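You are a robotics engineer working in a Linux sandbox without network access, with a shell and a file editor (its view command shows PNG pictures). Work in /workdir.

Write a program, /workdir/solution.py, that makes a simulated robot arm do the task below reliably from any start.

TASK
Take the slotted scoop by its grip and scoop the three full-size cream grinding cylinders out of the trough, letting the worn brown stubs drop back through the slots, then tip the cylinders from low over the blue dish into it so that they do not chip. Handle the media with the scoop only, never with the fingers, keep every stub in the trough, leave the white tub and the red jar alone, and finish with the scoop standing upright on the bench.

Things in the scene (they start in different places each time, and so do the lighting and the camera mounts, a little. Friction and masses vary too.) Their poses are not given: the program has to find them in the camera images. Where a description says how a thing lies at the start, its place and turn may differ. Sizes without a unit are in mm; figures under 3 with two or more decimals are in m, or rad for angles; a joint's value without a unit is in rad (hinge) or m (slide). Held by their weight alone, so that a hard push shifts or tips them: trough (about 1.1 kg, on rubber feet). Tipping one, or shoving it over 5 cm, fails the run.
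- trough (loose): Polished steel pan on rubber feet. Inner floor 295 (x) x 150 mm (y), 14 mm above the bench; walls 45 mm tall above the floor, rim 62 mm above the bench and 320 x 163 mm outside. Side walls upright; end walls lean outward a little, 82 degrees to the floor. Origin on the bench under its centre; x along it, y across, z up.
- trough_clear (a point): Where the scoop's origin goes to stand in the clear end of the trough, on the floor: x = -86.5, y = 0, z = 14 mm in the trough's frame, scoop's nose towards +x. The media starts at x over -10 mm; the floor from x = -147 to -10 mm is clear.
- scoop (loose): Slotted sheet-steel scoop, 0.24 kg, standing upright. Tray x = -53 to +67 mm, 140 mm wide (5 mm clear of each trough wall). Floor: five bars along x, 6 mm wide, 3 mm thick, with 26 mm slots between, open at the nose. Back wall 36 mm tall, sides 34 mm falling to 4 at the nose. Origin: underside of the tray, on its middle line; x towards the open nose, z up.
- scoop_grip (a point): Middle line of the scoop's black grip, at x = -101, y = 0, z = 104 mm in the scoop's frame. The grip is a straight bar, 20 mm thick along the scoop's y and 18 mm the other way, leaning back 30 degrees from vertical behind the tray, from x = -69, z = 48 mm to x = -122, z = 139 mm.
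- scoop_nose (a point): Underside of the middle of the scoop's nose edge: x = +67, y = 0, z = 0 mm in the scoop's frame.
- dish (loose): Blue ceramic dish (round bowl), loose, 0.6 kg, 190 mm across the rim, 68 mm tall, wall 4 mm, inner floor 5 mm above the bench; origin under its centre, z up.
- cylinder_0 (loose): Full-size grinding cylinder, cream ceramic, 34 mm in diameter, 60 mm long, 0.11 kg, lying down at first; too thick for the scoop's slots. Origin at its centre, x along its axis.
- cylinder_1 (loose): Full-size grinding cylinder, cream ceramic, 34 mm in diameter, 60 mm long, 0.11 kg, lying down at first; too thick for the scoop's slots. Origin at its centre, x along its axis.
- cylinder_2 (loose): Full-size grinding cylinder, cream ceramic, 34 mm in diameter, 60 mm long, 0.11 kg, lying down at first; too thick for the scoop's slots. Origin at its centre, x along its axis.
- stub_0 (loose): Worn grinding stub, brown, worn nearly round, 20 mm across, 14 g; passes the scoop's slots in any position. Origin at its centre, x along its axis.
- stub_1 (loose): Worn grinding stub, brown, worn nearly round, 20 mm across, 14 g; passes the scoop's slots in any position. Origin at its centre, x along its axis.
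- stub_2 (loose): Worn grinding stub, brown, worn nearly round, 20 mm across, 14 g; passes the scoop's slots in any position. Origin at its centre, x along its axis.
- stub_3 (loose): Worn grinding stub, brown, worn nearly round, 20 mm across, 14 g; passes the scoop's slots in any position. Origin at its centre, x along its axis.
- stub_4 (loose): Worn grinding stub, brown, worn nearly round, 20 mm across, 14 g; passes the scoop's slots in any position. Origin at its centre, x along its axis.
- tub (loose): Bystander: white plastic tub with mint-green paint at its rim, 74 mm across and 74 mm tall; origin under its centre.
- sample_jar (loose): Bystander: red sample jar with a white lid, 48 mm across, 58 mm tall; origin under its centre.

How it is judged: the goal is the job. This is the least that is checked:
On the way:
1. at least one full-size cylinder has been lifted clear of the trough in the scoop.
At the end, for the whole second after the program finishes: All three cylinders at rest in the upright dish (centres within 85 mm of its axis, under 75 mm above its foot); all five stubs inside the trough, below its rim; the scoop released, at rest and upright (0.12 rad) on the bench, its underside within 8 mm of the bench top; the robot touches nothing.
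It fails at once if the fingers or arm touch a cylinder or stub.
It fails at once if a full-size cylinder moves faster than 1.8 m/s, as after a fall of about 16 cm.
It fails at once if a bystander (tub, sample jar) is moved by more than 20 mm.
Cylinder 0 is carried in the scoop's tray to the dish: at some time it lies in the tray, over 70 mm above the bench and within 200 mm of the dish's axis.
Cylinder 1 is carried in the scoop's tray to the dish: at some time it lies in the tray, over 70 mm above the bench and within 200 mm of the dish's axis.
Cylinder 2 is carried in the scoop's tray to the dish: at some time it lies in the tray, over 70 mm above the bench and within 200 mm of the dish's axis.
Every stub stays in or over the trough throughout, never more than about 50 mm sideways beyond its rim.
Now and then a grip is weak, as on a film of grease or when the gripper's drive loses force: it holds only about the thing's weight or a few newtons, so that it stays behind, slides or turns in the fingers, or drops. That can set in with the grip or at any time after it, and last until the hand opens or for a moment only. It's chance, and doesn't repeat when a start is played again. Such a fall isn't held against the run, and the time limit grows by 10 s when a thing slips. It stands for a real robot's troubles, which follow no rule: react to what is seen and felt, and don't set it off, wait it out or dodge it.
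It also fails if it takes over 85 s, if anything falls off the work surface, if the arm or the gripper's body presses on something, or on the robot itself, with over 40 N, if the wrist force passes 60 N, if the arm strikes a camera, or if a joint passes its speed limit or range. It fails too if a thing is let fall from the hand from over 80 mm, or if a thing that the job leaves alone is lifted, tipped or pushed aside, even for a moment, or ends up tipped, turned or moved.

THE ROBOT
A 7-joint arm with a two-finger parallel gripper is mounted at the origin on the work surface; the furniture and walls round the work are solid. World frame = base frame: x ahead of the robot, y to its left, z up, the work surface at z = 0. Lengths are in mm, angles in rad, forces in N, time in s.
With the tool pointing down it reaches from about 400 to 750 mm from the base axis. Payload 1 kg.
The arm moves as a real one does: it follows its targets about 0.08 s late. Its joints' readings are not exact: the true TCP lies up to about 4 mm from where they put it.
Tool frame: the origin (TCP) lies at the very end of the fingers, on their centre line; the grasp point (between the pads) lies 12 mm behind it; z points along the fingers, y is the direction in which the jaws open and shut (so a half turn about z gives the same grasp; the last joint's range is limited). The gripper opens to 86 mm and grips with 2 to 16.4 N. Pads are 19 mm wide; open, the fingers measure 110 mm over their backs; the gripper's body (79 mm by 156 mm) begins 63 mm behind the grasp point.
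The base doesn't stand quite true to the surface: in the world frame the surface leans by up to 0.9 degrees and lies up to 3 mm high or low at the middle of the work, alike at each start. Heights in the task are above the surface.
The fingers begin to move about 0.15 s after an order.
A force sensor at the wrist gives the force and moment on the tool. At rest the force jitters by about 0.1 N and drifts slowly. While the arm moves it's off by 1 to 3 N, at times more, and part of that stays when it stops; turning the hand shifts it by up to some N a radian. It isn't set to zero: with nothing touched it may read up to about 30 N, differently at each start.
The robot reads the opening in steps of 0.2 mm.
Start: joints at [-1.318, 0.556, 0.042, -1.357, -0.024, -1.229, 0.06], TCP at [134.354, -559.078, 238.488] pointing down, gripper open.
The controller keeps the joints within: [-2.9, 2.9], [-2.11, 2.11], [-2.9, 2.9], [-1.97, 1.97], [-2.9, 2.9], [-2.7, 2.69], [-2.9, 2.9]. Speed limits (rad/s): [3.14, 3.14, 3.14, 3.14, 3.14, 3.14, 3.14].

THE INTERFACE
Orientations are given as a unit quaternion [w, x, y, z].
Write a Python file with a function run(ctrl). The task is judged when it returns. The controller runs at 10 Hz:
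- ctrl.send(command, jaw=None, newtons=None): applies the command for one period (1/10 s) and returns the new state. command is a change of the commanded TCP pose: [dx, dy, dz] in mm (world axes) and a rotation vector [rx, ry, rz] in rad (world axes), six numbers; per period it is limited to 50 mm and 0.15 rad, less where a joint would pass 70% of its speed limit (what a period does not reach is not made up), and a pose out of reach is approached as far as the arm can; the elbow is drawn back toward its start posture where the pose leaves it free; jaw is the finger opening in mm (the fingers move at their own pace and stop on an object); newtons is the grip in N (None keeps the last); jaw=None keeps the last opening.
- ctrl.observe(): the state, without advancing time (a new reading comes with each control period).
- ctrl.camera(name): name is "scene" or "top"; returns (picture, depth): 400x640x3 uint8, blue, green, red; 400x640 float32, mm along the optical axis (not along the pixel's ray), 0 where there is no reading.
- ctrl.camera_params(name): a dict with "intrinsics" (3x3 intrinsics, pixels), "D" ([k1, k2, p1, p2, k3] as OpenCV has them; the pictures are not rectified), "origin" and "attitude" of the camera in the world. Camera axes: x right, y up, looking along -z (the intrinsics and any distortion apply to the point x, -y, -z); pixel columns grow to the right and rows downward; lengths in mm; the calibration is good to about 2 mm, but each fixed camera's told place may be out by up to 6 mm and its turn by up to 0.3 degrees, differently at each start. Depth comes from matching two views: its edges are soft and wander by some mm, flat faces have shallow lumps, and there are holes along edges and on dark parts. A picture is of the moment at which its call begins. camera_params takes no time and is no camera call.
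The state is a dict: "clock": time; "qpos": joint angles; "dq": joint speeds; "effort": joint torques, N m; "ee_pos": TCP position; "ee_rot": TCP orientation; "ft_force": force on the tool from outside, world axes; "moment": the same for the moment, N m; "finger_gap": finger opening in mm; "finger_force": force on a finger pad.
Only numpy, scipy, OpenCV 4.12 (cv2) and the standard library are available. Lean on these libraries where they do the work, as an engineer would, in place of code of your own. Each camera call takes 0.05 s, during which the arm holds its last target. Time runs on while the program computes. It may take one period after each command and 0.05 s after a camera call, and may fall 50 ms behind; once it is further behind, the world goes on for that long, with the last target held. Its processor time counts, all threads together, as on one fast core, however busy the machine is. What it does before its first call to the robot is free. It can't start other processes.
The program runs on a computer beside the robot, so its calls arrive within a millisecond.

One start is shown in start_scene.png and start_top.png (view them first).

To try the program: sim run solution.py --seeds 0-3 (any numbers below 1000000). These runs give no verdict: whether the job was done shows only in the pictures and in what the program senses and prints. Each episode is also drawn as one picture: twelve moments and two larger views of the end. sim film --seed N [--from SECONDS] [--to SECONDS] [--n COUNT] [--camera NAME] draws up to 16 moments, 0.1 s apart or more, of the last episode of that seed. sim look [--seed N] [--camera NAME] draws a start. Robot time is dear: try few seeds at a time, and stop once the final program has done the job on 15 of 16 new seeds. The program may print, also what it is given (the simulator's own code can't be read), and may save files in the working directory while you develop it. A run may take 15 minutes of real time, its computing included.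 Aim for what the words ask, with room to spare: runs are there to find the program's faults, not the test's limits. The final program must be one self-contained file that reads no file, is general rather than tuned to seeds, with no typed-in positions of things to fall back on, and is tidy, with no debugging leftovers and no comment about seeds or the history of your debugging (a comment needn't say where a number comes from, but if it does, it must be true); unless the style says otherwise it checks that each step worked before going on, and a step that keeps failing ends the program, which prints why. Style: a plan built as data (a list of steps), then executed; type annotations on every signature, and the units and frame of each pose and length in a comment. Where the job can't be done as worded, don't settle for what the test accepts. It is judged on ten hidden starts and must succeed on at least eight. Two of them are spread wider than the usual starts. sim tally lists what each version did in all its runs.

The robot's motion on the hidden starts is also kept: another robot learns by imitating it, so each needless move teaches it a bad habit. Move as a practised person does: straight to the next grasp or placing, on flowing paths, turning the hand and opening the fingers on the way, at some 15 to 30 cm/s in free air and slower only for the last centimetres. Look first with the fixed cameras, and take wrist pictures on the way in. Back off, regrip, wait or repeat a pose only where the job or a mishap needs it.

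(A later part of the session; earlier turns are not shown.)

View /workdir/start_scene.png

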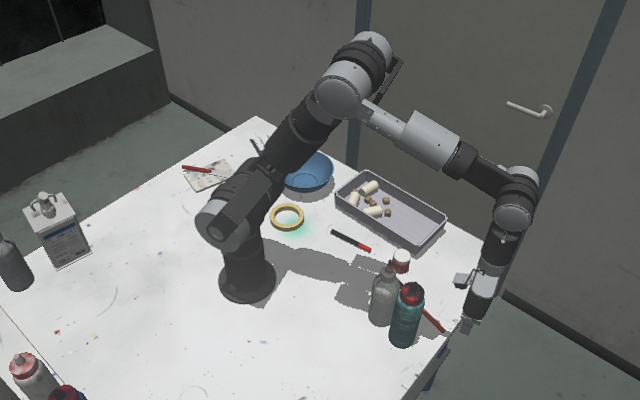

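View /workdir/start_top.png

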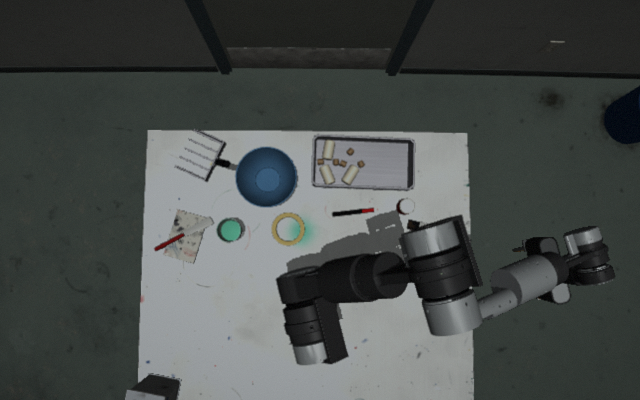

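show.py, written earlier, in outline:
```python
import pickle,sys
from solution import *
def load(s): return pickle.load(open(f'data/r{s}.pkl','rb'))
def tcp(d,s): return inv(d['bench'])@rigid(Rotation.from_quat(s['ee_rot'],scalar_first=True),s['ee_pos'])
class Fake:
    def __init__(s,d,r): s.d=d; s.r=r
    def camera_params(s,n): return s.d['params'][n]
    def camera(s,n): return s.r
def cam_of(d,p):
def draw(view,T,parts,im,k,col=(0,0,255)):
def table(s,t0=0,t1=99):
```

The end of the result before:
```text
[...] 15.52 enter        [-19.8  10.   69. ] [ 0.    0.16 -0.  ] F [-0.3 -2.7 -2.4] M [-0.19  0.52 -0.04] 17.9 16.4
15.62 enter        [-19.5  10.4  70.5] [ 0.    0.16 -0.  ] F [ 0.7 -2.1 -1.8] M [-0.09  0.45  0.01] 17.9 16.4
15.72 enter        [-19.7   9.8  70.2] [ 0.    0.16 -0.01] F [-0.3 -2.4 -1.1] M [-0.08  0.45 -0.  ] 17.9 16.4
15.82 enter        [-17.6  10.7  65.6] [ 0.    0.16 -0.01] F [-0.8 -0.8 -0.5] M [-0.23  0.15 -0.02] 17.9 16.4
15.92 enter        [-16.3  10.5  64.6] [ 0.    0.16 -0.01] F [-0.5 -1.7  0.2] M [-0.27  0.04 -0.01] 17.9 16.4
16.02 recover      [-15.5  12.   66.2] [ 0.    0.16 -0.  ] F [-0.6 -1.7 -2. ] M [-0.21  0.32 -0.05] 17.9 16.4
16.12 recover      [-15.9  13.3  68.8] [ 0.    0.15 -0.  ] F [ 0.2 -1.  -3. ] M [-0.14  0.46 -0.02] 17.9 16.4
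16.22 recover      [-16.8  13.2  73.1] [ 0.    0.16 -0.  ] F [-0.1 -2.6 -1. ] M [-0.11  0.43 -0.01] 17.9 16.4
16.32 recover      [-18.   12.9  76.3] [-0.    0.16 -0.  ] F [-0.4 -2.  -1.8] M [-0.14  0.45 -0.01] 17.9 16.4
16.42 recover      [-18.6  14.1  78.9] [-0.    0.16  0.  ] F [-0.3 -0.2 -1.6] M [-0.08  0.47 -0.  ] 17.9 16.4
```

View /workdir/pics/part_3_3.png

View /workdir/pics/part_4_4.png

```bash
cd /workdir && python3 -c "
from show import *
table(3,16.5,27)"| awk 'NR%2==0'; python3 -c "
from show import *
table(4,9.5,24)"
```

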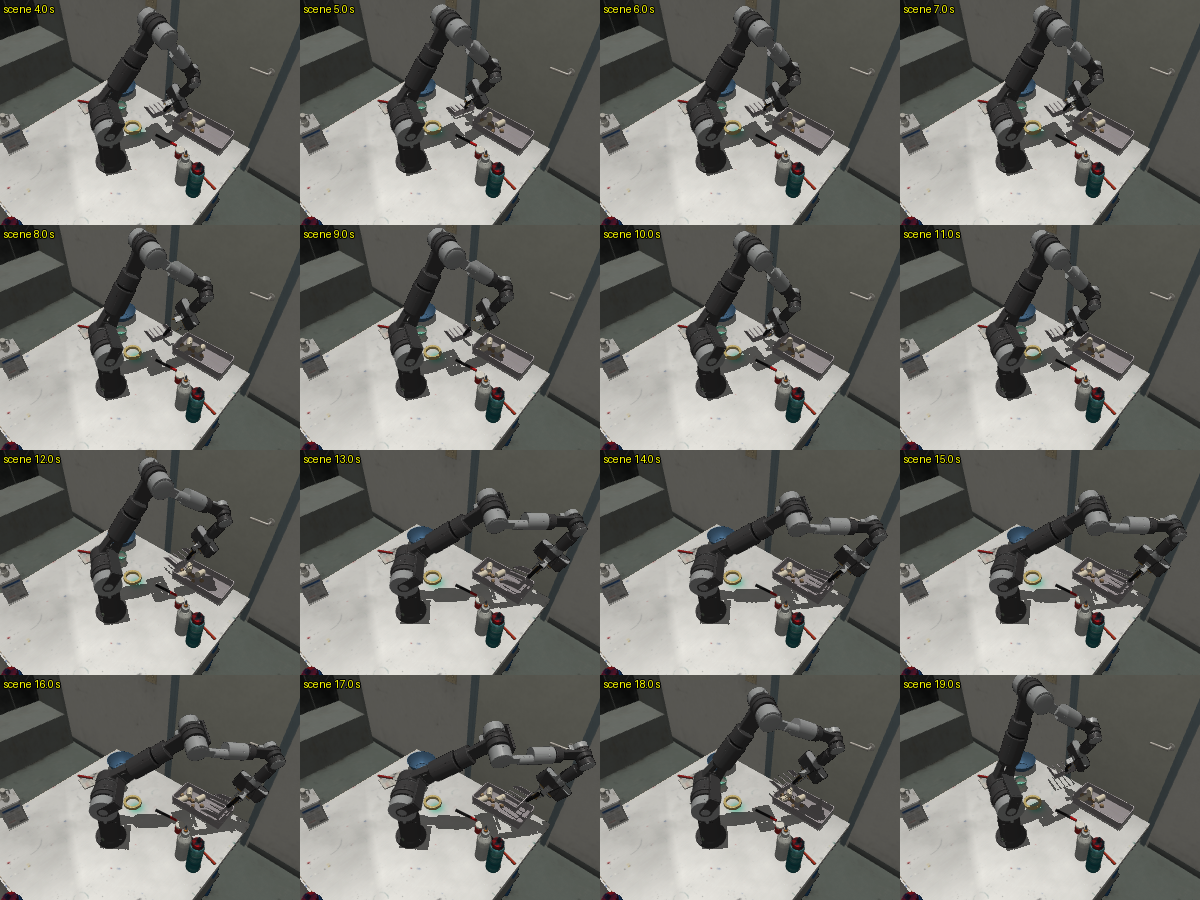

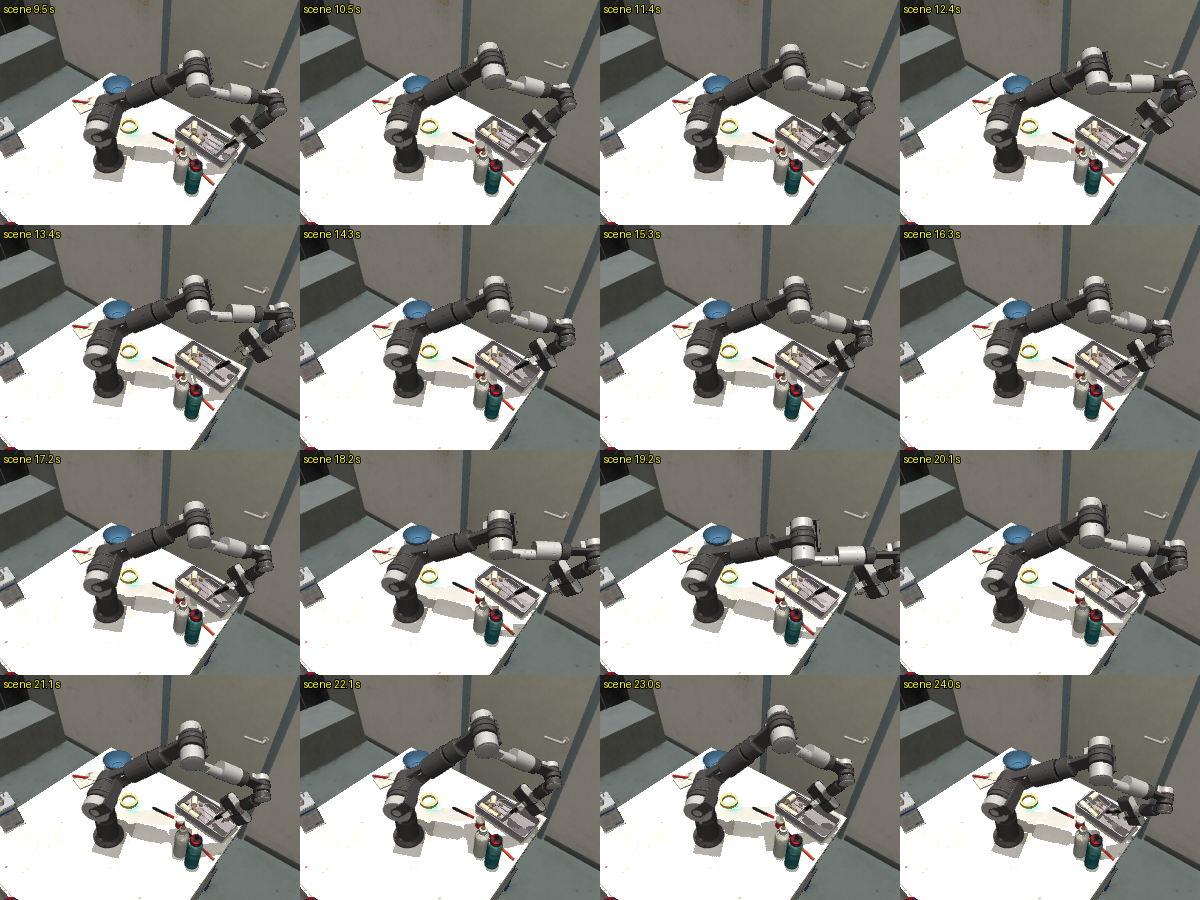

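```text
16.62 recover      [-19.5  11.9  98.1] [ 0.    0.14 -0.01] F [ 0.9 -1.6  0.3] M [-0.12  0.41 -0.02] 17.9 16.4
16.82 recover      [-18.6  13.7 115.1] [-0.01  0.07 -0.  ] F [-1.3 -2.  -2.8] M [-0.13  0.76 -0.01] 17.9 16.4
17.02 recover      [  6.9  10.7 122.9] [-0.03  0.    0.  ] F [-0.7 -2.1 -2.4] M [-0.08  0.76  0.  ] 17.9 16.4
17.22 recover      [ 45.1   7.4 127.3] [-0.06 -0.   -0.  ] F [-0.6 -2.1 -1. ] M [-0.01  0.67  0.02] 17.9 16.4
17.42 recover      [ 86.2   3.5 128.2] [-0.09 -0.   -0.  ] F [-1.6 -1.5 -2.7] M [-0.04  0.65  0.  ] 17.9 16.4
17.62 recover      [126.    0.1 128.4] [-0.13 -0.   -0.  ] F [ 1.  -1.2 -1.2] M [-0.    0.66  0.  ] 17.9 16.4
17.82 recover      [166.1  -3.5 128.6] [-0.17 -0.   -0.  ] F [ 0.9 -1.7 -1.8] M [0.02 0.66 0.  ] 17.9 16.4
18.02 recover      [206.2  -7.  128.9] [-0.2 -0.  -0. ] F [-1.6 -1.7 -1. ] M [ 0.05  0.66 -0.  ] 17.9 16.4
18.22 recover      [246.3 -10.5 129. ] [-0.24 -0.   -0.  ] F [-1.1 -3.1 -1.2] M [ 0.07  0.67 -0.01] 17.9 16.4
18.42 recover      [286.4 -13.9 129.2] [-0.27 -0.   -0.  ] F [ 0.8 -0.1 -1.4] M [ 0.1   0.66 -0.01] 17.9 16.4
18.62 recover      [326.6 -17.4 129.3] [-0.31 -0.   -0.  ] F [ 0.4 -2.9 -2.3] M [0.13 0.65 0.  ] 17.9 16.4
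18.82 recover      [364.5 -20.2 128.3] [-0.34 -0.   -0.  ] F [ 0.4 -1.3 -1.3] M [0.15 0.55 0.03] 17.9 16.4
19.02 recover      [384.3 -22.4 117.6] [-0.36 -0.   -0.01] F [ 1.  -1.2 -1.6] M [0.21 0.57 0.05] 17.9 16.4
19.22 recover      [386.3 -21.5  92.1] [-0.37 -0.   -0.  ] F [-0.8 -1.3 -2. ] M [0.22 0.67 0.04] 17.9 16.4
19.42 recover      [387.7 -19.8  67.7] [-0.37 -0.    0.01] F [-0.8 -1.5 -2.1] M [0.16 0.67 0.01] 17.9 16.4
19.62 recover      [387.7 -19.8  58.5] [-0.37 -0.    0.01] F [-0.2 -2.  -2.2] M [ 0.14  0.67 -0.02] 17.9 16.4
19.82 ver/let_down [387.2 -19.9  57.7] [-0.37 -0.    0.  ] F [-0.5 -2.3 -1.2] M [0.15 0.62 0.  ] 17.9 16.4
20.02 ver/let_down [386.3 -20.8  52. ] [-0.37 -0.    0.  ] F [ 0.2 -1.3 -1.5] M [ 0.14  0.64 -0.  ] 17.9 16.4
20.22 ver/let_down [385.5 -22.4  42.4] [-0.37 -0.    0.  ] F [ 0.5 -1.6 -2.5] M [ 0.15  0.65 -0.  ] 17.9 16.4
20.42 ver/let_down [383.7 -26.6  33.5] [-0.36  0.    0.  ] F [-0.5 -1.8 -2.4] M [ 0.14  0.65 -0.01] 17.9 16.4
20.62 ver/let_down [382.6 -28.8  24.1] [-0.36  0.   -0.  ] F [-0.  -2.1 -1.8] M [ 0.14  0.65 -0.  ] 17.9 16.4
20.82 er/open_jaws [379.5 -35.2  19.3] [-0.38 -0.   -0.  ] F [-1.3 -3.5  4.2] M [-0.17 -0.28 -0.26] 18.1 16.5
21.02 er/open_jaws [380.4 -33.1  19.6] [-0.37 -0.   -0.  ] F [-0.1 -2.   0.1] M [-0.02  0.33 -0.03] 37.7 0.0
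21.22 ver/withdraw [381.4 -32.5  21.9] [-0.37 -0.   -0.  ] F [ 0.3 -2.2  0.4] M [ 0.01  0.32 -0.01] 59.3 0.0
21.42 ver/withdraw [379.  -26.6  33.3] [-0.37 -0.    0.01] F [ 1.6 -1.4  0.3] M [0.03 0.27 0.01] 60.0 0.0
21.62 ver/withdraw [359.4 -25.6  63.9] [-0.37 -0.    0.  ] F [ 0.2 -1.7  0. ] M [ 0.02  0.28 -0.  ] 60.0 0.0
21.82 ver/withdraw [339.  -23.6  96.4] [-0.37 -0.   -0.  ] F [-1.1 -2.1  1.6] M [ 0.01  0.3  -0.01] 60.0 0.0
22.02 ver/withdraw [329.5 -22.6 111. ] [-0.37 -0.   -0.  ] F [ 0.4 -1.8  0.2] M [ 0.01  0.29 -0.01] 60.0 0.0
22.90 grasp        [321.7 -31.3 112.6] [-0.4   0.   -0.03] F [ 0.5 -1.5  0.8] M [0.02 0.27 0.  ] 56.1 0.0
23.10 grasp        [316.3 -37.5 102.4] [-0.44  0.   -0.02] F [ 0.6 -0.9  0.3] M [ 0.02  0.3  -0.01] 46.1 0.0
23.30 grasp        [322.5 -41.1  78.7] [-0.46  0.    0.  ] F [ 0.4 -3.6  0.1] M [ 0.02  0.28 -0.01] 45.9 0.0
23.50 grasp        [336.3 -43.2  54.2] [-0.47  0.    0.  ] F [-0.4 -2.5 -0.2] M [ 0.02  0.28 -0.  ] 45.9 0.0
23.70 grasp        [350.7 -45.   33.8] [-0.46  0.    0.  ] F [-0.5 -1.7  0.6] M [ 0.02  0.3  -0.  ] 45.9 0.0
23.90 grasp        [363.7 -45.3  19.9] [-0.45 -0.    0.  ] F [ 1.1 -2.3  0.9] M [ 0.02  0.29 -0.01] 45.9 0.0
24.10 grasp        [368.3 -45.6  14.3] [-0.45 -0.    0.  ] F [ 0.4 -2.2  0.4] M [ 0.02  0.29 -0.  ] 45.9 0.0
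24.30 p/close_jaws [368.2 -46.   13.9] [-0.45 -0.    0.  ] F [ 0.2 -1.7  0.5] M [ 0.02  0.29 -0.  ] 42.0 0.0
24.50 p/close_jaws [369.  -46.4  14.7] [-0.45 -0.    0.  ] F [-0.1 -1.8  3.7] M [-0.1  -0.12 -0.02] 18.4 16.0
24.70 enter        [369.5 -46.5  14.8] [-0.45 -0.    0.  ] F [ 0.3 -3.1  2.3] M [-0.19 -0.14 -0.06] 18.2 10.3
24.90 enter        [369.5 -41.9  17. ] [-0.45  0.    0.01] F [-0.2 -2.2 -1.2] M [ 0.04  0.43 -0.03] 17.9 10.0
25.10 enter        [367.  -44.   45.5] [-0.45  0.    0.  ] F [ 1.1 -2.7 -0.7] M [ 0.05  0.44 -0.  ] 17.9 10.0
9.53 sweep        [15.6  1.2 17.2] [-0.    0.11  0.  ] F [-3.4  4.1 -0.8] M [0.1  0.15 0.15] 17.9 16.4
9.63 sweep        [27.1 -2.1 18.1] [ 0.    0.11 -0.  ] F [-1.7  2.8 -3.4] M [-0.02  0.43  0.08] 17.9 16.4
9.73 sweep        [38.1 -3.6 18.5] [ 0.   0.1 -0. ] F [-2.6  3.8 -4.2] M [-0.02  0.57  0.12] 17.9 16.4
9.83 sweep        [47.2 -3.3 18.6] [ 0.   0.1 -0. ] F [-2.5  3.2 -4.9] M [-0.08  0.6   0.08] 17.9 16.4
9.93 sweep        [55.5 -2.6 18.9] [ 0.    0.09 -0.  ] F [-3.3  3.3 -5.1] M [-0.11  0.7   0.08] 17.9 16.4
10.03 sweep        [64.  -2.  19.8] [ 0.    0.09 -0.  ] F [-3.6  4.5 -4.4] M [-0.11  0.59  0.08] 18.1 2.0
10.13 recover      [70.3 -1.8 21.4] [ 0.    0.09 -0.  ] F [-0.3  4.5 -3.7] M [-0.01  0.33  0.07] 18.2 2.0
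10.23 recover      [67.7 -2.7 21.4] [ 0.    0.09 -0.  ] F [ 0.   4.3 -5.3] M [-0.05  0.44  0.05] 18.2 2.0
10.33 recover      [64.4 -3.8 22.2] [ 0.    0.09 -0.01] F [-2.6  4.4 -4.6] M [-0.05  0.54  0.06] 18.4 2.0
10.43 ver/let_down [65.  -4.8 22.3] [ 0.    0.09 -0.01] F [-1.3  4.1 -4.3] M [-0.1   0.44  0.05] 18.4 2.0
10.53 ver/let_down [63.4 -3.  20.2] [ 0.    0.09 -0.  ] F [-2.7  3.9 -4.5] M [-0.11  0.48  0.05] 18.2 2.0
10.63 ver/let_down [62.8 -1.7 17.7] [ 0.    0.09 -0.  ] F [-3.1  4.5 -3.9] M [-0.06  0.42  0.06] 18.1 2.0
10.73 ver/let_down [62.2 -2.8 13.8] [ 0.    0.09 -0.  ] F [-3.2  4.2 -4. ] M [-0.03  0.34  0.08] 18.4 2.1
10.83 ver/let_down [61.5 -4.   9.6] [ 0.    0.09 -0.01] F [-2.9  3.3 -3.7] M [-0.08  0.37  0.07] 18.9 2.1
10.93 ver/let_down [62.9 -3.1  6.4] [ 0.    0.09 -0.01] F [-1.9  3.5 -3.7] M [-0.09  0.32  0.04] 19.3 2.2
11.03 ver/let_down [64.  -2.4  5. ] [ 0.    0.09 -0.  ] F [-2.2  3.5 -2.9] M [-0.09  0.32  0.05] 19.4 2.2
11.13 er/open_jaws [64.6 -1.9  5.5] [ 0.    0.09 -0.  ] F [-2.   3.4 -0.9] M [-0.11 -0.15 -0.05] 18.9 16.6
11.23 er/open_jaws [62.7 -1.1  3.7] [ 0.    0.09 -0.  ] F [-3.   4.2 -3. ] M [-0.05  0.41  0.07] 22.9 0.0
11.33 er/open_jaws [62.8 -0.4  3.8] [ 0.    0.09 -0.  ] F [-2.2  4.1 -3.2] M [-0.07  0.32  0.04] 38.7 0.0
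11.43 er/open_jaws [63.3 -0.6  3.8] [ 0.    0.09 -0.  ] F [-1.5  3.8 -2.9] M [-0.06  0.28  0.04] 55.4 0.0
11.53 ver/withdraw [62.9 -0.2  3.9] [ 0.    0.09 -0.  ] F [-1.8  3.7 -3.2] M [-0.07  0.33  0.04] 59.5 0.0
11.63 ver/withdraw [64.7  1.8  7.1] [0.   0.08 0.01] F [-1.5  3.7 -4.5] M [-0.05  0.28  0.05] 59.9 0.0
11.73 ver/withdraw [60.5 -1.1 16.2] [0.   0.09 0.  ] F [-0.2  4.2 -3.8] M [-0.05  0.28  0.04] 60.0 0.0
11.83 ver/withdraw [53.4 -5.2 30.3] [0.   0.09 0.  ] F [-1.9  5.2 -3.5] M [-0.05  0.29  0.05] 60.0 0.0
11.93 ver/withdraw [44.4 -9.5 49.2] [ 0.    0.09 -0.  ] F [-2.3  4.3 -0.9] M [-0.05  0.29  0.05] 60.0 0.0
12.03 ver/withdraw [ 34.6 -14.2  68.6] [ 0.    0.09 -0.  ] F [-3.6  3.4 -2.5] M [-0.05  0.29  0.06] 60.0 0.0
12.13 ver/withdraw [ 27.4 -17.4  83.6] [ 0.    0.09 -0.  ] F [-1.8  3.5 -3. ] M [-0.04  0.3   0.05] 60.0 0.0
12.23 ver/withdraw [ 22.5 -19.7  93.7] [ 0.    0.09 -0.01] F [-1.7  3.8 -3.1] M [-0.05  0.29  0.05] 60.0 0.0
12.33 ver/withdraw [ 20.6 -20.7  98.4] [ 0.    0.09 -0.  ] F [-1.8  3.7 -1.7] M [-0.05  0.3   0.05] 60.0 0.0
13.01 grasp        [ 19.4   9.6 101.8] [0.09 0.08 0.16] F [-1.6  3.6 -2.3] M [-0.05  0.29  0.04] 60.0 0.0
13.11 grasp        [19.   4.9 99.7] [0.07 0.08 0.16] F [-1.   3.4 -3.3] M [-0.06  0.3   0.04] 56.1 0.0
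13.21 grasp        [18.9 -8.6 95.1] [0.03 0.08 0.14] F [-0.8  2.6 -3.4] M [-0.03  0.3   0.05] 47.3 0.0
13.31 grasp        [ 19.7 -28.1  87.5] [-0.03  0.08  0.12] F [-1.2  4.9 -1.4] M [0.02 0.31 0.06] 46.1 0.0
13.41 grasp        [ 21.6 -51.2  77.6] [-0.1   0.07  0.11] F [-0.8  4.8 -3.4] M [0.06 0.35 0.06] 46.1 0.0
13.51 grasp        [ 23.9 -72.6  67.3] [-0.16  0.06  0.09] F [-1.9  5.1 -2.3] M [0.08 0.36 0.07] 45.9 0.0
13.61 grasp        [ 26.1 -86.8  56.1] [-0.21  0.05  0.08] F [-1.1  4.6 -4. ] M [0.11 0.37 0.07] 45.9 0.0
13.71 grasp        [ 30.9 -93.9  43.6] [-0.23  0.05  0.08] F [-1.9  5.1 -3.2] M [0.1  0.36 0.06] 45.9 0.0
13.81 grasp        [ 35.6 -95.9  31. ] [-0.24  0.05  0.07] F [-2.9  3.9 -3.2] M [0.11 0.36 0.07] 45.9 0.0
13.91 grasp        [ 40.4 -96.   18.6] [-0.24  0.05  0.08] F [-1.6  4.6 -3.6] M [0.13 0.37 0.07] 45.9 0.0
14.01 grasp        [ 47.6 -97.3   6.7] [-0.24  0.05  0.07] F [-1.   5.3 -1.5] M [0.13 0.34 0.07] 45.9 0.0
14.11 grasp        [ 54.2 -97.7  -4.9] [-0.24  0.05  0.08] F [-0.2  3.1 -3.4] M [0.13 0.35 0.07] 45.9 0.0
14.21 grasp        [ 59.3 -97.7 -15.1] [-0.24  0.05  0.08] F [-2.6  4.  -1.8] M [0.12 0.34 0.07] 45.9 0.0
14.31 grasp        [ 64.9 -97.3 -24. ] [-0.24  0.05  0.08] F [-1.7  4.6 -3.6] M [0.12 0.34 0.07] 45.9 0.0
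14.41 grasp        [ 70.2 -96.9 -31.1] [-0.24  0.05  0.08] F [-2.7  3.5 -2.8] M [0.1  0.35 0.06] 45.9 0.0
14.51 grasp        [ 73.5 -96.7 -35.7] [-0.23  0.05  0.08] F [-2.4  4.  -2.1] M [0.1  0.35 0.07] 45.9 0.0
14.61 grasp        [ 74.3 -96.8 -37.5] [-0.24  0.05  0.08] F [-2.3  4.1 -2.5] M [0.1  0.35 0.06] 45.9 0.0
14.71 p/close_jaws [ 73.9 -96.9 -38. ] [-0.24  0.05  0.08] F [-2.   4.3 -2.7] M [0.1  0.35 0.05] 45.9 0.0
14.81 p/close_jaws [ 74.1 -97.  -38. ] [-0.24  0.05  0.08] F [-2.4  4.2 -2.5] M [0.11 0.36 0.07] 42.0 0.0
14.91 p/close_jaws [ 74.  -96.8 -38.1] [-0.24  0.05  0.08] F [-2.   3.8 -3. ] M [0.08 0.33 0.04] 26.3 0.0
15.01 p/close_jaws [ 73.5 -96.1 -38.5] [-0.23  0.05  0.08] F [-2.5  4.1 -2.9] M [0.1  0.37 0.06] 8.4 0.0
15.11 p/close_jaws [ 74.1 -96.5 -38.4] [-0.23  0.05  0.08] F [-2.2  4.4 -3. ] M [0.11 0.35 0.07] 1.0 0.0
15.21 p/close_jaws [ 74.  -97.  -38.2] [-0.23  0.05  0.08] F [-2.2  4.  -2.9] M [0.1  0.35 0.06] 0.5 0.0
15.31 p/close_jaws [ 73.2 -96.8 -38.1] [-0.24  0.05  0.08] F [-2.1  4.  -3.2] M [0.12 0.36 0.07] 0.5 0.0
15.41 p/close_jaws [ 72.7 -96.8 -38. ] [-0.24  0.05  0.08] F [-2.1  4.5 -2.6] M [0.11 0.35 0.07] 0.5 0.0
15.51 ws/open_jaws [ 72.7 -96.9 -38. ] [-0.24  0.05  0.08] F [-2.   4.5 -2.8] M [0.12 0.35 0.06] 0.5 0.0
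15.61 ws/open_jaws [ 72.9 -96.7 -38.1] [-0.24  0.05  0.08] F [-2.   4.4 -2.6] M [0.11 0.35 0.06] 4.5 0.0
15.71 ws/open_jaws [ 73.1 -96.8 -38.1] [-0.24  0.05  0.08] F [-2.3  4.5 -2.5] M [0.12 0.34 0.07] 20.1 0.0
15.81 ws/open_jaws [ 73.  -96.8 -38.3] [-0.24  0.05  0.08] F [-2.   4.7 -2.4] M [0.13 0.34 0.07] 30.4 0.0
15.91 p/close_jaws [ 73.  -96.9 -38.3] [-0.24  0.05  0.08] F [-2.   4.6 -2.5] M [0.13 0.35 0.07] 31.8 0.0
16.01 p/close_jaws [ 73.  -96.9 -38.3] [-0.24  0.05  0.08] F [-2.2  4.5 -2.8] M [0.12 0.36 0.07] 28.0 0.0
16.11 p/close_jaws [ 72.6 -97.3 -37.5] [-0.24  0.05  0.08] F [-2.1  4.5 -3. ] M [0.13 0.35 0.07] 12.2 0.0
16.21 p/close_jaws [ 72.3 -97.6 -36.8] [-0.24  0.05  0.08] F [-2.   5.4 -2.9] M [0.13 0.35 0.07] 1.5 0.0
16.31 p/close_jaws [ 72.1 -97.8 -36.6] [-0.24  0.05  0.08] F [-2.5  4.9 -3.2] M [0.13 0.36 0.08] 0.5 0.0
16.41 p/close_jaws [ 72.  -97.7 -36.7] [-0.24  0.05  0.08] F [-2.3  5.  -2.9] M [0.13 0.36 0.08] 0.5 0.0
16.51 p/close_jaws [ 72.5 -97.4 -36.9] [-0.24  0.05  0.08] F [-2.   4.7 -2.7] M [0.12 0.35 0.07] 0.5 0.0
16.61 p/close_jaws [ 72.4 -97.5 -36.8] [-0.24  0.05  0.08] F [-2.   4.4 -2.7] M [0.12 0.35 0.06] 0.5 0.0
16.71 ws/open_jaws [ 72.4 -97.5 -36.9] [-0.24  0.05  0.08] F [-1.9  4.4 -2.7] M [0.13 0.35 0.06] 0.5 0.0
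16.81 ws/open_jaws [ 72.1 -97.7 -36.9] [-0.24  0.05  0.08] F [-2.1  4.5 -2.6] M [0.12 0.35 0.06] 4.5 0.0
16.91 ws/open_jaws [ 72.2 -97.7 -37. ] [-0.24  0.05  0.08] F [-2.2  4.6 -2.7] M [0.13 0.35 0.07] 20.1 0.0
17.01 ws/open_jaws [ 72.4 -97.4 -36.9] [-0.24  0.05  0.08] F [-2.1  4.5 -2.6] M [0.14 0.35 0.07] 30.4 0.0
17.11 recover      [ 72.5 -97.4 -37.1] [-0.24  0.05  0.08] F [-1.9  4.7 -2.9] M [0.12 0.35 0.07] 31.8 0.0
17.21 recover      [ 73.3 -95.8 -36. ] [-0.24  0.05  0.08] F [-1.9  3.9 -2.4] M [0.07 0.38 0.05] 35.9 0.0
17.31 recover      [ 72.3 -94.  -30.8] [-0.23  0.05  0.09] F [-0.9  5.  -3. ] M [0.11 0.35 0.06] 51.8 0.0
17.41 recover      [ 64.  -95.4 -19.1] [-0.24  0.05  0.08] F [-3.   4.2 -2.7] M [0.11 0.36 0.07] 59.0 0.0
17.51 recover      [ 55.7 -95.3  -5.6] [-0.24  0.05  0.08] F [-0.9  4.4 -2.5] M [0.12 0.35 0.07] 59.9 0.0
17.61 recover      [ 47.8 -94.4   8.3] [-0.24  0.05  0.08] F [-1.9  3.6 -2.6] M [0.1  0.32 0.06] 60.0 0.0
17.71 recover      [ 37.9 -92.8  22.5] [-0.24  0.05  0.07] F [-1.   3.3 -2.7] M [0.12 0.33 0.06] 60.0 0.0
17.81 recover      [ 25.4 -89.4  37.2] [-0.24  0.04  0.06] F [-2.5  4.4 -1.3] M [0.13 0.35 0.07] 60.0 0.0
17.91 recover      [ 10.3 -85.9  54.3] [-0.24  0.04  0.05] F [ 0.1  5.3 -4.1] M [0.14 0.36 0.06] 60.0 0.0
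18.01 recover      [ -5.1 -82.5  71.2] [-0.24  0.03  0.04] F [-2.2  3.5 -1.3] M [0.14 0.36 0.06] 60.0 0.0
18.11 recover      [-18.5 -77.9  85.3] [-0.24  0.03  0.03] F [-1.8  2.6 -2.4] M [0.15 0.35 0.06] 60.0 0.0
18.21 recover      [-32.1 -73.9  99.1] [-0.24  0.02  0.02] F [-3.2  4.7 -3.8] M [0.17 0.37 0.07] 60.0 0.0
18.31 recover      [-44.2 -70.2 110.6] [-0.24  0.01  0.01] F [-3.7  5.4 -4.5] M [0.18 0.39 0.06] 60.0 0.0
18.41 recover      [-52.2 -67.9 118.1] [-0.25  0.01  0.  ] F [-3.3  5.9 -1.7] M [0.19 0.39 0.07] 60.0 0.0
18.51 recover      [-55.1 -66.9 121.5] [-0.24  0.01 -0.  ] F [-2.5  4.4 -2.5] M [0.18 0.38 0.06] 60.0 0.0
19.47 grasp        [-53.2 -66.  117.5] [-0.24 -0.   -0.  ] F [-2.3  4.8 -2.2] M [0.17 0.36 0.06] 60.0 0.0
19.57 grasp        [-45.6 -63.2 112.3] [-0.22 -0.01  0.  ] F [-2.9  5.1 -4.2] M [0.17 0.43 0.06] 56.1 0.0
19.67 grasp        [-32.4 -55.2 111.2] [-0.19 -0.01  0.  ] F [-2.4  3.4 -1.9] M [0.11 0.4  0.03] 47.3 0.0
19.77 grasp        [-16.1 -38.9 110.4] [-0.16 -0.01  0.  ] F [-2.6  5.5 -3.1] M [0.15 0.39 0.06] 46.1 0.0
19.87 grasp        [  3.3 -22.1 107.4] [-0.11 -0.    0.  ] F [-2.9  3.8 -2.1] M [0.14 0.36 0.07] 46.1 0.0
19.97 grasp        [ 20.   -9.3 101.5] [-0.09 -0.   -0.  ] F [-2.1  4.4 -2.2] M [0.12 0.31 0.07] 45.9 0.0
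20.07 grasp        [29.5 -1.8 91.1] [-0.08 -0.    0.  ] F [-2.2  4.2 -1.8] M [0.15 0.35 0.09] 45.9 0.0
20.17 grasp        [38.3 -0.6 79. ] [-0.07 -0.    0.  ] F [-1.7  3.  -0.8] M [0.13 0.35 0.07] 45.9 0.0
20.27 grasp        [45.9 -1.3 66.4] [-0.07 -0.   -0.  ] F [-1.7  3.1 -2.7] M [0.11 0.37 0.05] 45.9 0.0
20.37 grasp        [52.3 -1.8 55.1] [-0.07 -0.   -0.  ] F [-2.4  3.8 -2.1] M [0.11 0.38 0.06] 45.9 0.0
20.47 grasp        [58.5 -2.6 45. ] [-0.07  0.   -0.  ] F [-1.9  5.5 -1.9] M [0.12 0.36 0.06] 45.9 0.0
20.57 grasp        [63.6 -3.5 36.5] [-0.07  0.   -0.  ] F [-2.6  3.4 -3.1] M [0.11 0.37 0.05] 45.9 0.0
20.67 grasp        [68.3 -3.2 28.9] [-0.07  0.   -0.  ] F [-1.9  4.6 -2. ] M [0.13 0.36 0.06] 45.9 0.0
20.77 grasp        [72.8 -2.6 21.7] [-0.07  0.   -0.  ] F [-1.9  4.4 -3.2] M [0.13 0.36 0.06] 45.9 0.0
20.87 grasp        [76.1 -2.2 16.6] [-0.07 -0.    0.  ] F [-2.   4.5 -3.3] M [0.12 0.37 0.06] 45.9 0.0
20.97 grasp        [77.2 -2.3 14.3] [-0.07 -0.    0.  ] F [-1.8  4.2 -3. ] M [0.12 0.37 0.06] 45.9 0.0
21.07 p/close_jaws [77.2 -2.4 13.6] [-0.07 -0.    0.  ] F [-1.9  4.7 -2.8] M [0.12 0.37 0.06] 45.9 0.0
21.17 p/close_jaws [77.3 -2.3 13.5] [-0.07 -0.    0.  ] F [-1.9  5.  -2.6] M [0.13 0.38 0.07] 42.0 0.0
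21.27 p/close_jaws [77.6 -2.3 13.4] [-0.07 -0.    0.  ] F [-1.8  4.7 -2.6] M [0.12 0.37 0.07] 26.3 0.0
21.37 p/close_jaws [77.6 -2.  13. ] [-0.07 -0.    0.  ] F [-2.   4.4 -3.6] M [0.08 0.41 0.05] 17.9 16.4
21.47 p/close_jaws [77.7 -2.  13. ] [-0.07 -0.    0.  ] F [-2.4  4.4 -3.2] M [0.12 0.42 0.07] 17.9 16.4
21.57 sweep        [77.9 -1.9 12.9] [-0.07 -0.    0.  ] F [-2.6  5.  -2.8] M [0.1  0.38 0.05] 17.9 16.4
21.67 sweep        [78.9 -2.2 12.3] [-0.07  0.    0.  ] F [-3.6  4.7 -1. ] M [0.14 0.18 0.13] 17.9 16.5
21.77 sweep        [82.4 -2.2 12.2] [-0.06  0.02  0.  ] F [-3.7  5.1 -2.1] M [0.19 0.22 0.15] 17.9 16.5
21.87 sweep        [89.6 -2.4 13.2] [-0.03  0.04 -0.  ] F [-2.5  5.7 -4.6] M [0.26 0.63 0.19] 17.9 16.4
21.97 sweep        [100.   -2.3  14.3] [-0.01  0.06 -0.  ] F [-2.7  4.9 -4.2] M [0.25 0.9  0.21] 17.9 16.4
22.07 sweep        [107.4  -1.2  14.3] [ 0.    0.07 -0.  ] F [-1.9  3.9 -5.2] M [0.09 0.98 0.07] 17.9 16.4
22.17 sweep        [114.   -0.4  14.1] [ 0.    0.07 -0.  ] F [-2.5  3.1 -6.4] M [0.03 1.08 0.05] 17.9 16.4
22.27 sweep        [120.9   0.3  14. ] [ 0.    0.06 -0.  ] F [-3.   2.8 -6.9] M [ 0.06  1.17 -0.  ] 17.9 16.4
22.37 sweep        [125.6   0.7  14. ] [-0.    0.06  0.  ] F [-3.1  2.6 -6.5] M [0.1  1.21 0.03] 17.9 16.5
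22.47 sweep        [130.2   0.5  14.3] [-0.    0.06 -0.  ] F [-2.7  4.3 -6.9] M [0.1  1.26 0.05] 17.9 16.5
22.57 sweep        [134.5   0.2  14.4] [-0.    0.05 -0.  ] F [-2.9  3.4 -7.4] M [0.08 1.25 0.05] 17.9 16.5
22.67 sweep        [137.7  -0.1  14.4] [-0.    0.05  0.  ] F [-2.9  3.9 -7.1] M [0.09 1.29 0.03] 17.9 16.5
22.77 sweep        [140.2  -0.1  14.5] [-0.    0.05 -0.  ] F [-3.2  4.7 -5.8] M [0.09 1.27 0.05] 17.9 16.5
22.87 sweep        [143.3  -0.2  14.6] [-0.    0.05 -0.  ] F [-3.9  4.  -6.9] M [0.09 1.3  0.05] 17.9 16.5
22.97 sweep        [145.1  -0.6  14.3] [-0.    0.06 -0.  ] F [-5.1  3.2 -5.7] M [0.08 1.41 0.07] 17.9 16.5
23.07 sweep        [145.3  -1.   14.1] [-0.    0.06 -0.  ] F [-7.5  3.3 -3.6] M [0.07 1.64 0.08] 17.9 16.5
23.17 lift         [145.6  -1.3  14.3] [-0.    0.06 -0.  ] F [-7.6  3.2 -3. ] M [0.05 1.76 0.1 ] 17.9 16.5
23.27 lift         [146.3  -0.5  16. ] [-0.    0.06 -0.  ] F [-4.4  3.8 -5.5] M [0.1  1.62 0.07] 17.9 16.7
23.37 lift         [147.6  -0.3  18.4] [ 0.    0.03 -0.  ] F [-3.   3.3 -6.8] M [0.04 1.53 0.05] 18.1 16.9
23.47 lift         [146.9   0.9  19.3] [-0.   -0.01  0.  ] F [-2.8  4.3 -7.4] M [0.05 1.47 0.04] 18.1 16.8
23.57 lift         [147.1   1.4  22.9] [-0.   -0.06  0.01] F [-2.3  3.8 -9.3] M [0.12 1.46 0.07] 18.1 16.9
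23.67 lift         [146.8   1.5  28.1] [-0.   -0.11  0.01] F [-3.6  5.3 -5.7] M [0.06 1.45 0.13] 18.1 16.9
23.77 lift         [145.8   1.1  34.9] [-0.   -0.17  0.  ] F [-3.1  3.8 -5.3] M [0.07 1.39 0.12] 18.1 16.8
23.87 lift         [145.7   0.6  41.8] [-0.   -0.23  0.  ] F [-3.2  3.7 -4.6] M [0.06 1.38 0.11] 18.1 16.8
23.97 lift         [146.5   0.4  48.7] [-0.   -0.29  0.  ] F [-3.9  4.1 -6. ] M [0.06 1.34 0.09] 18.1 16.7
```

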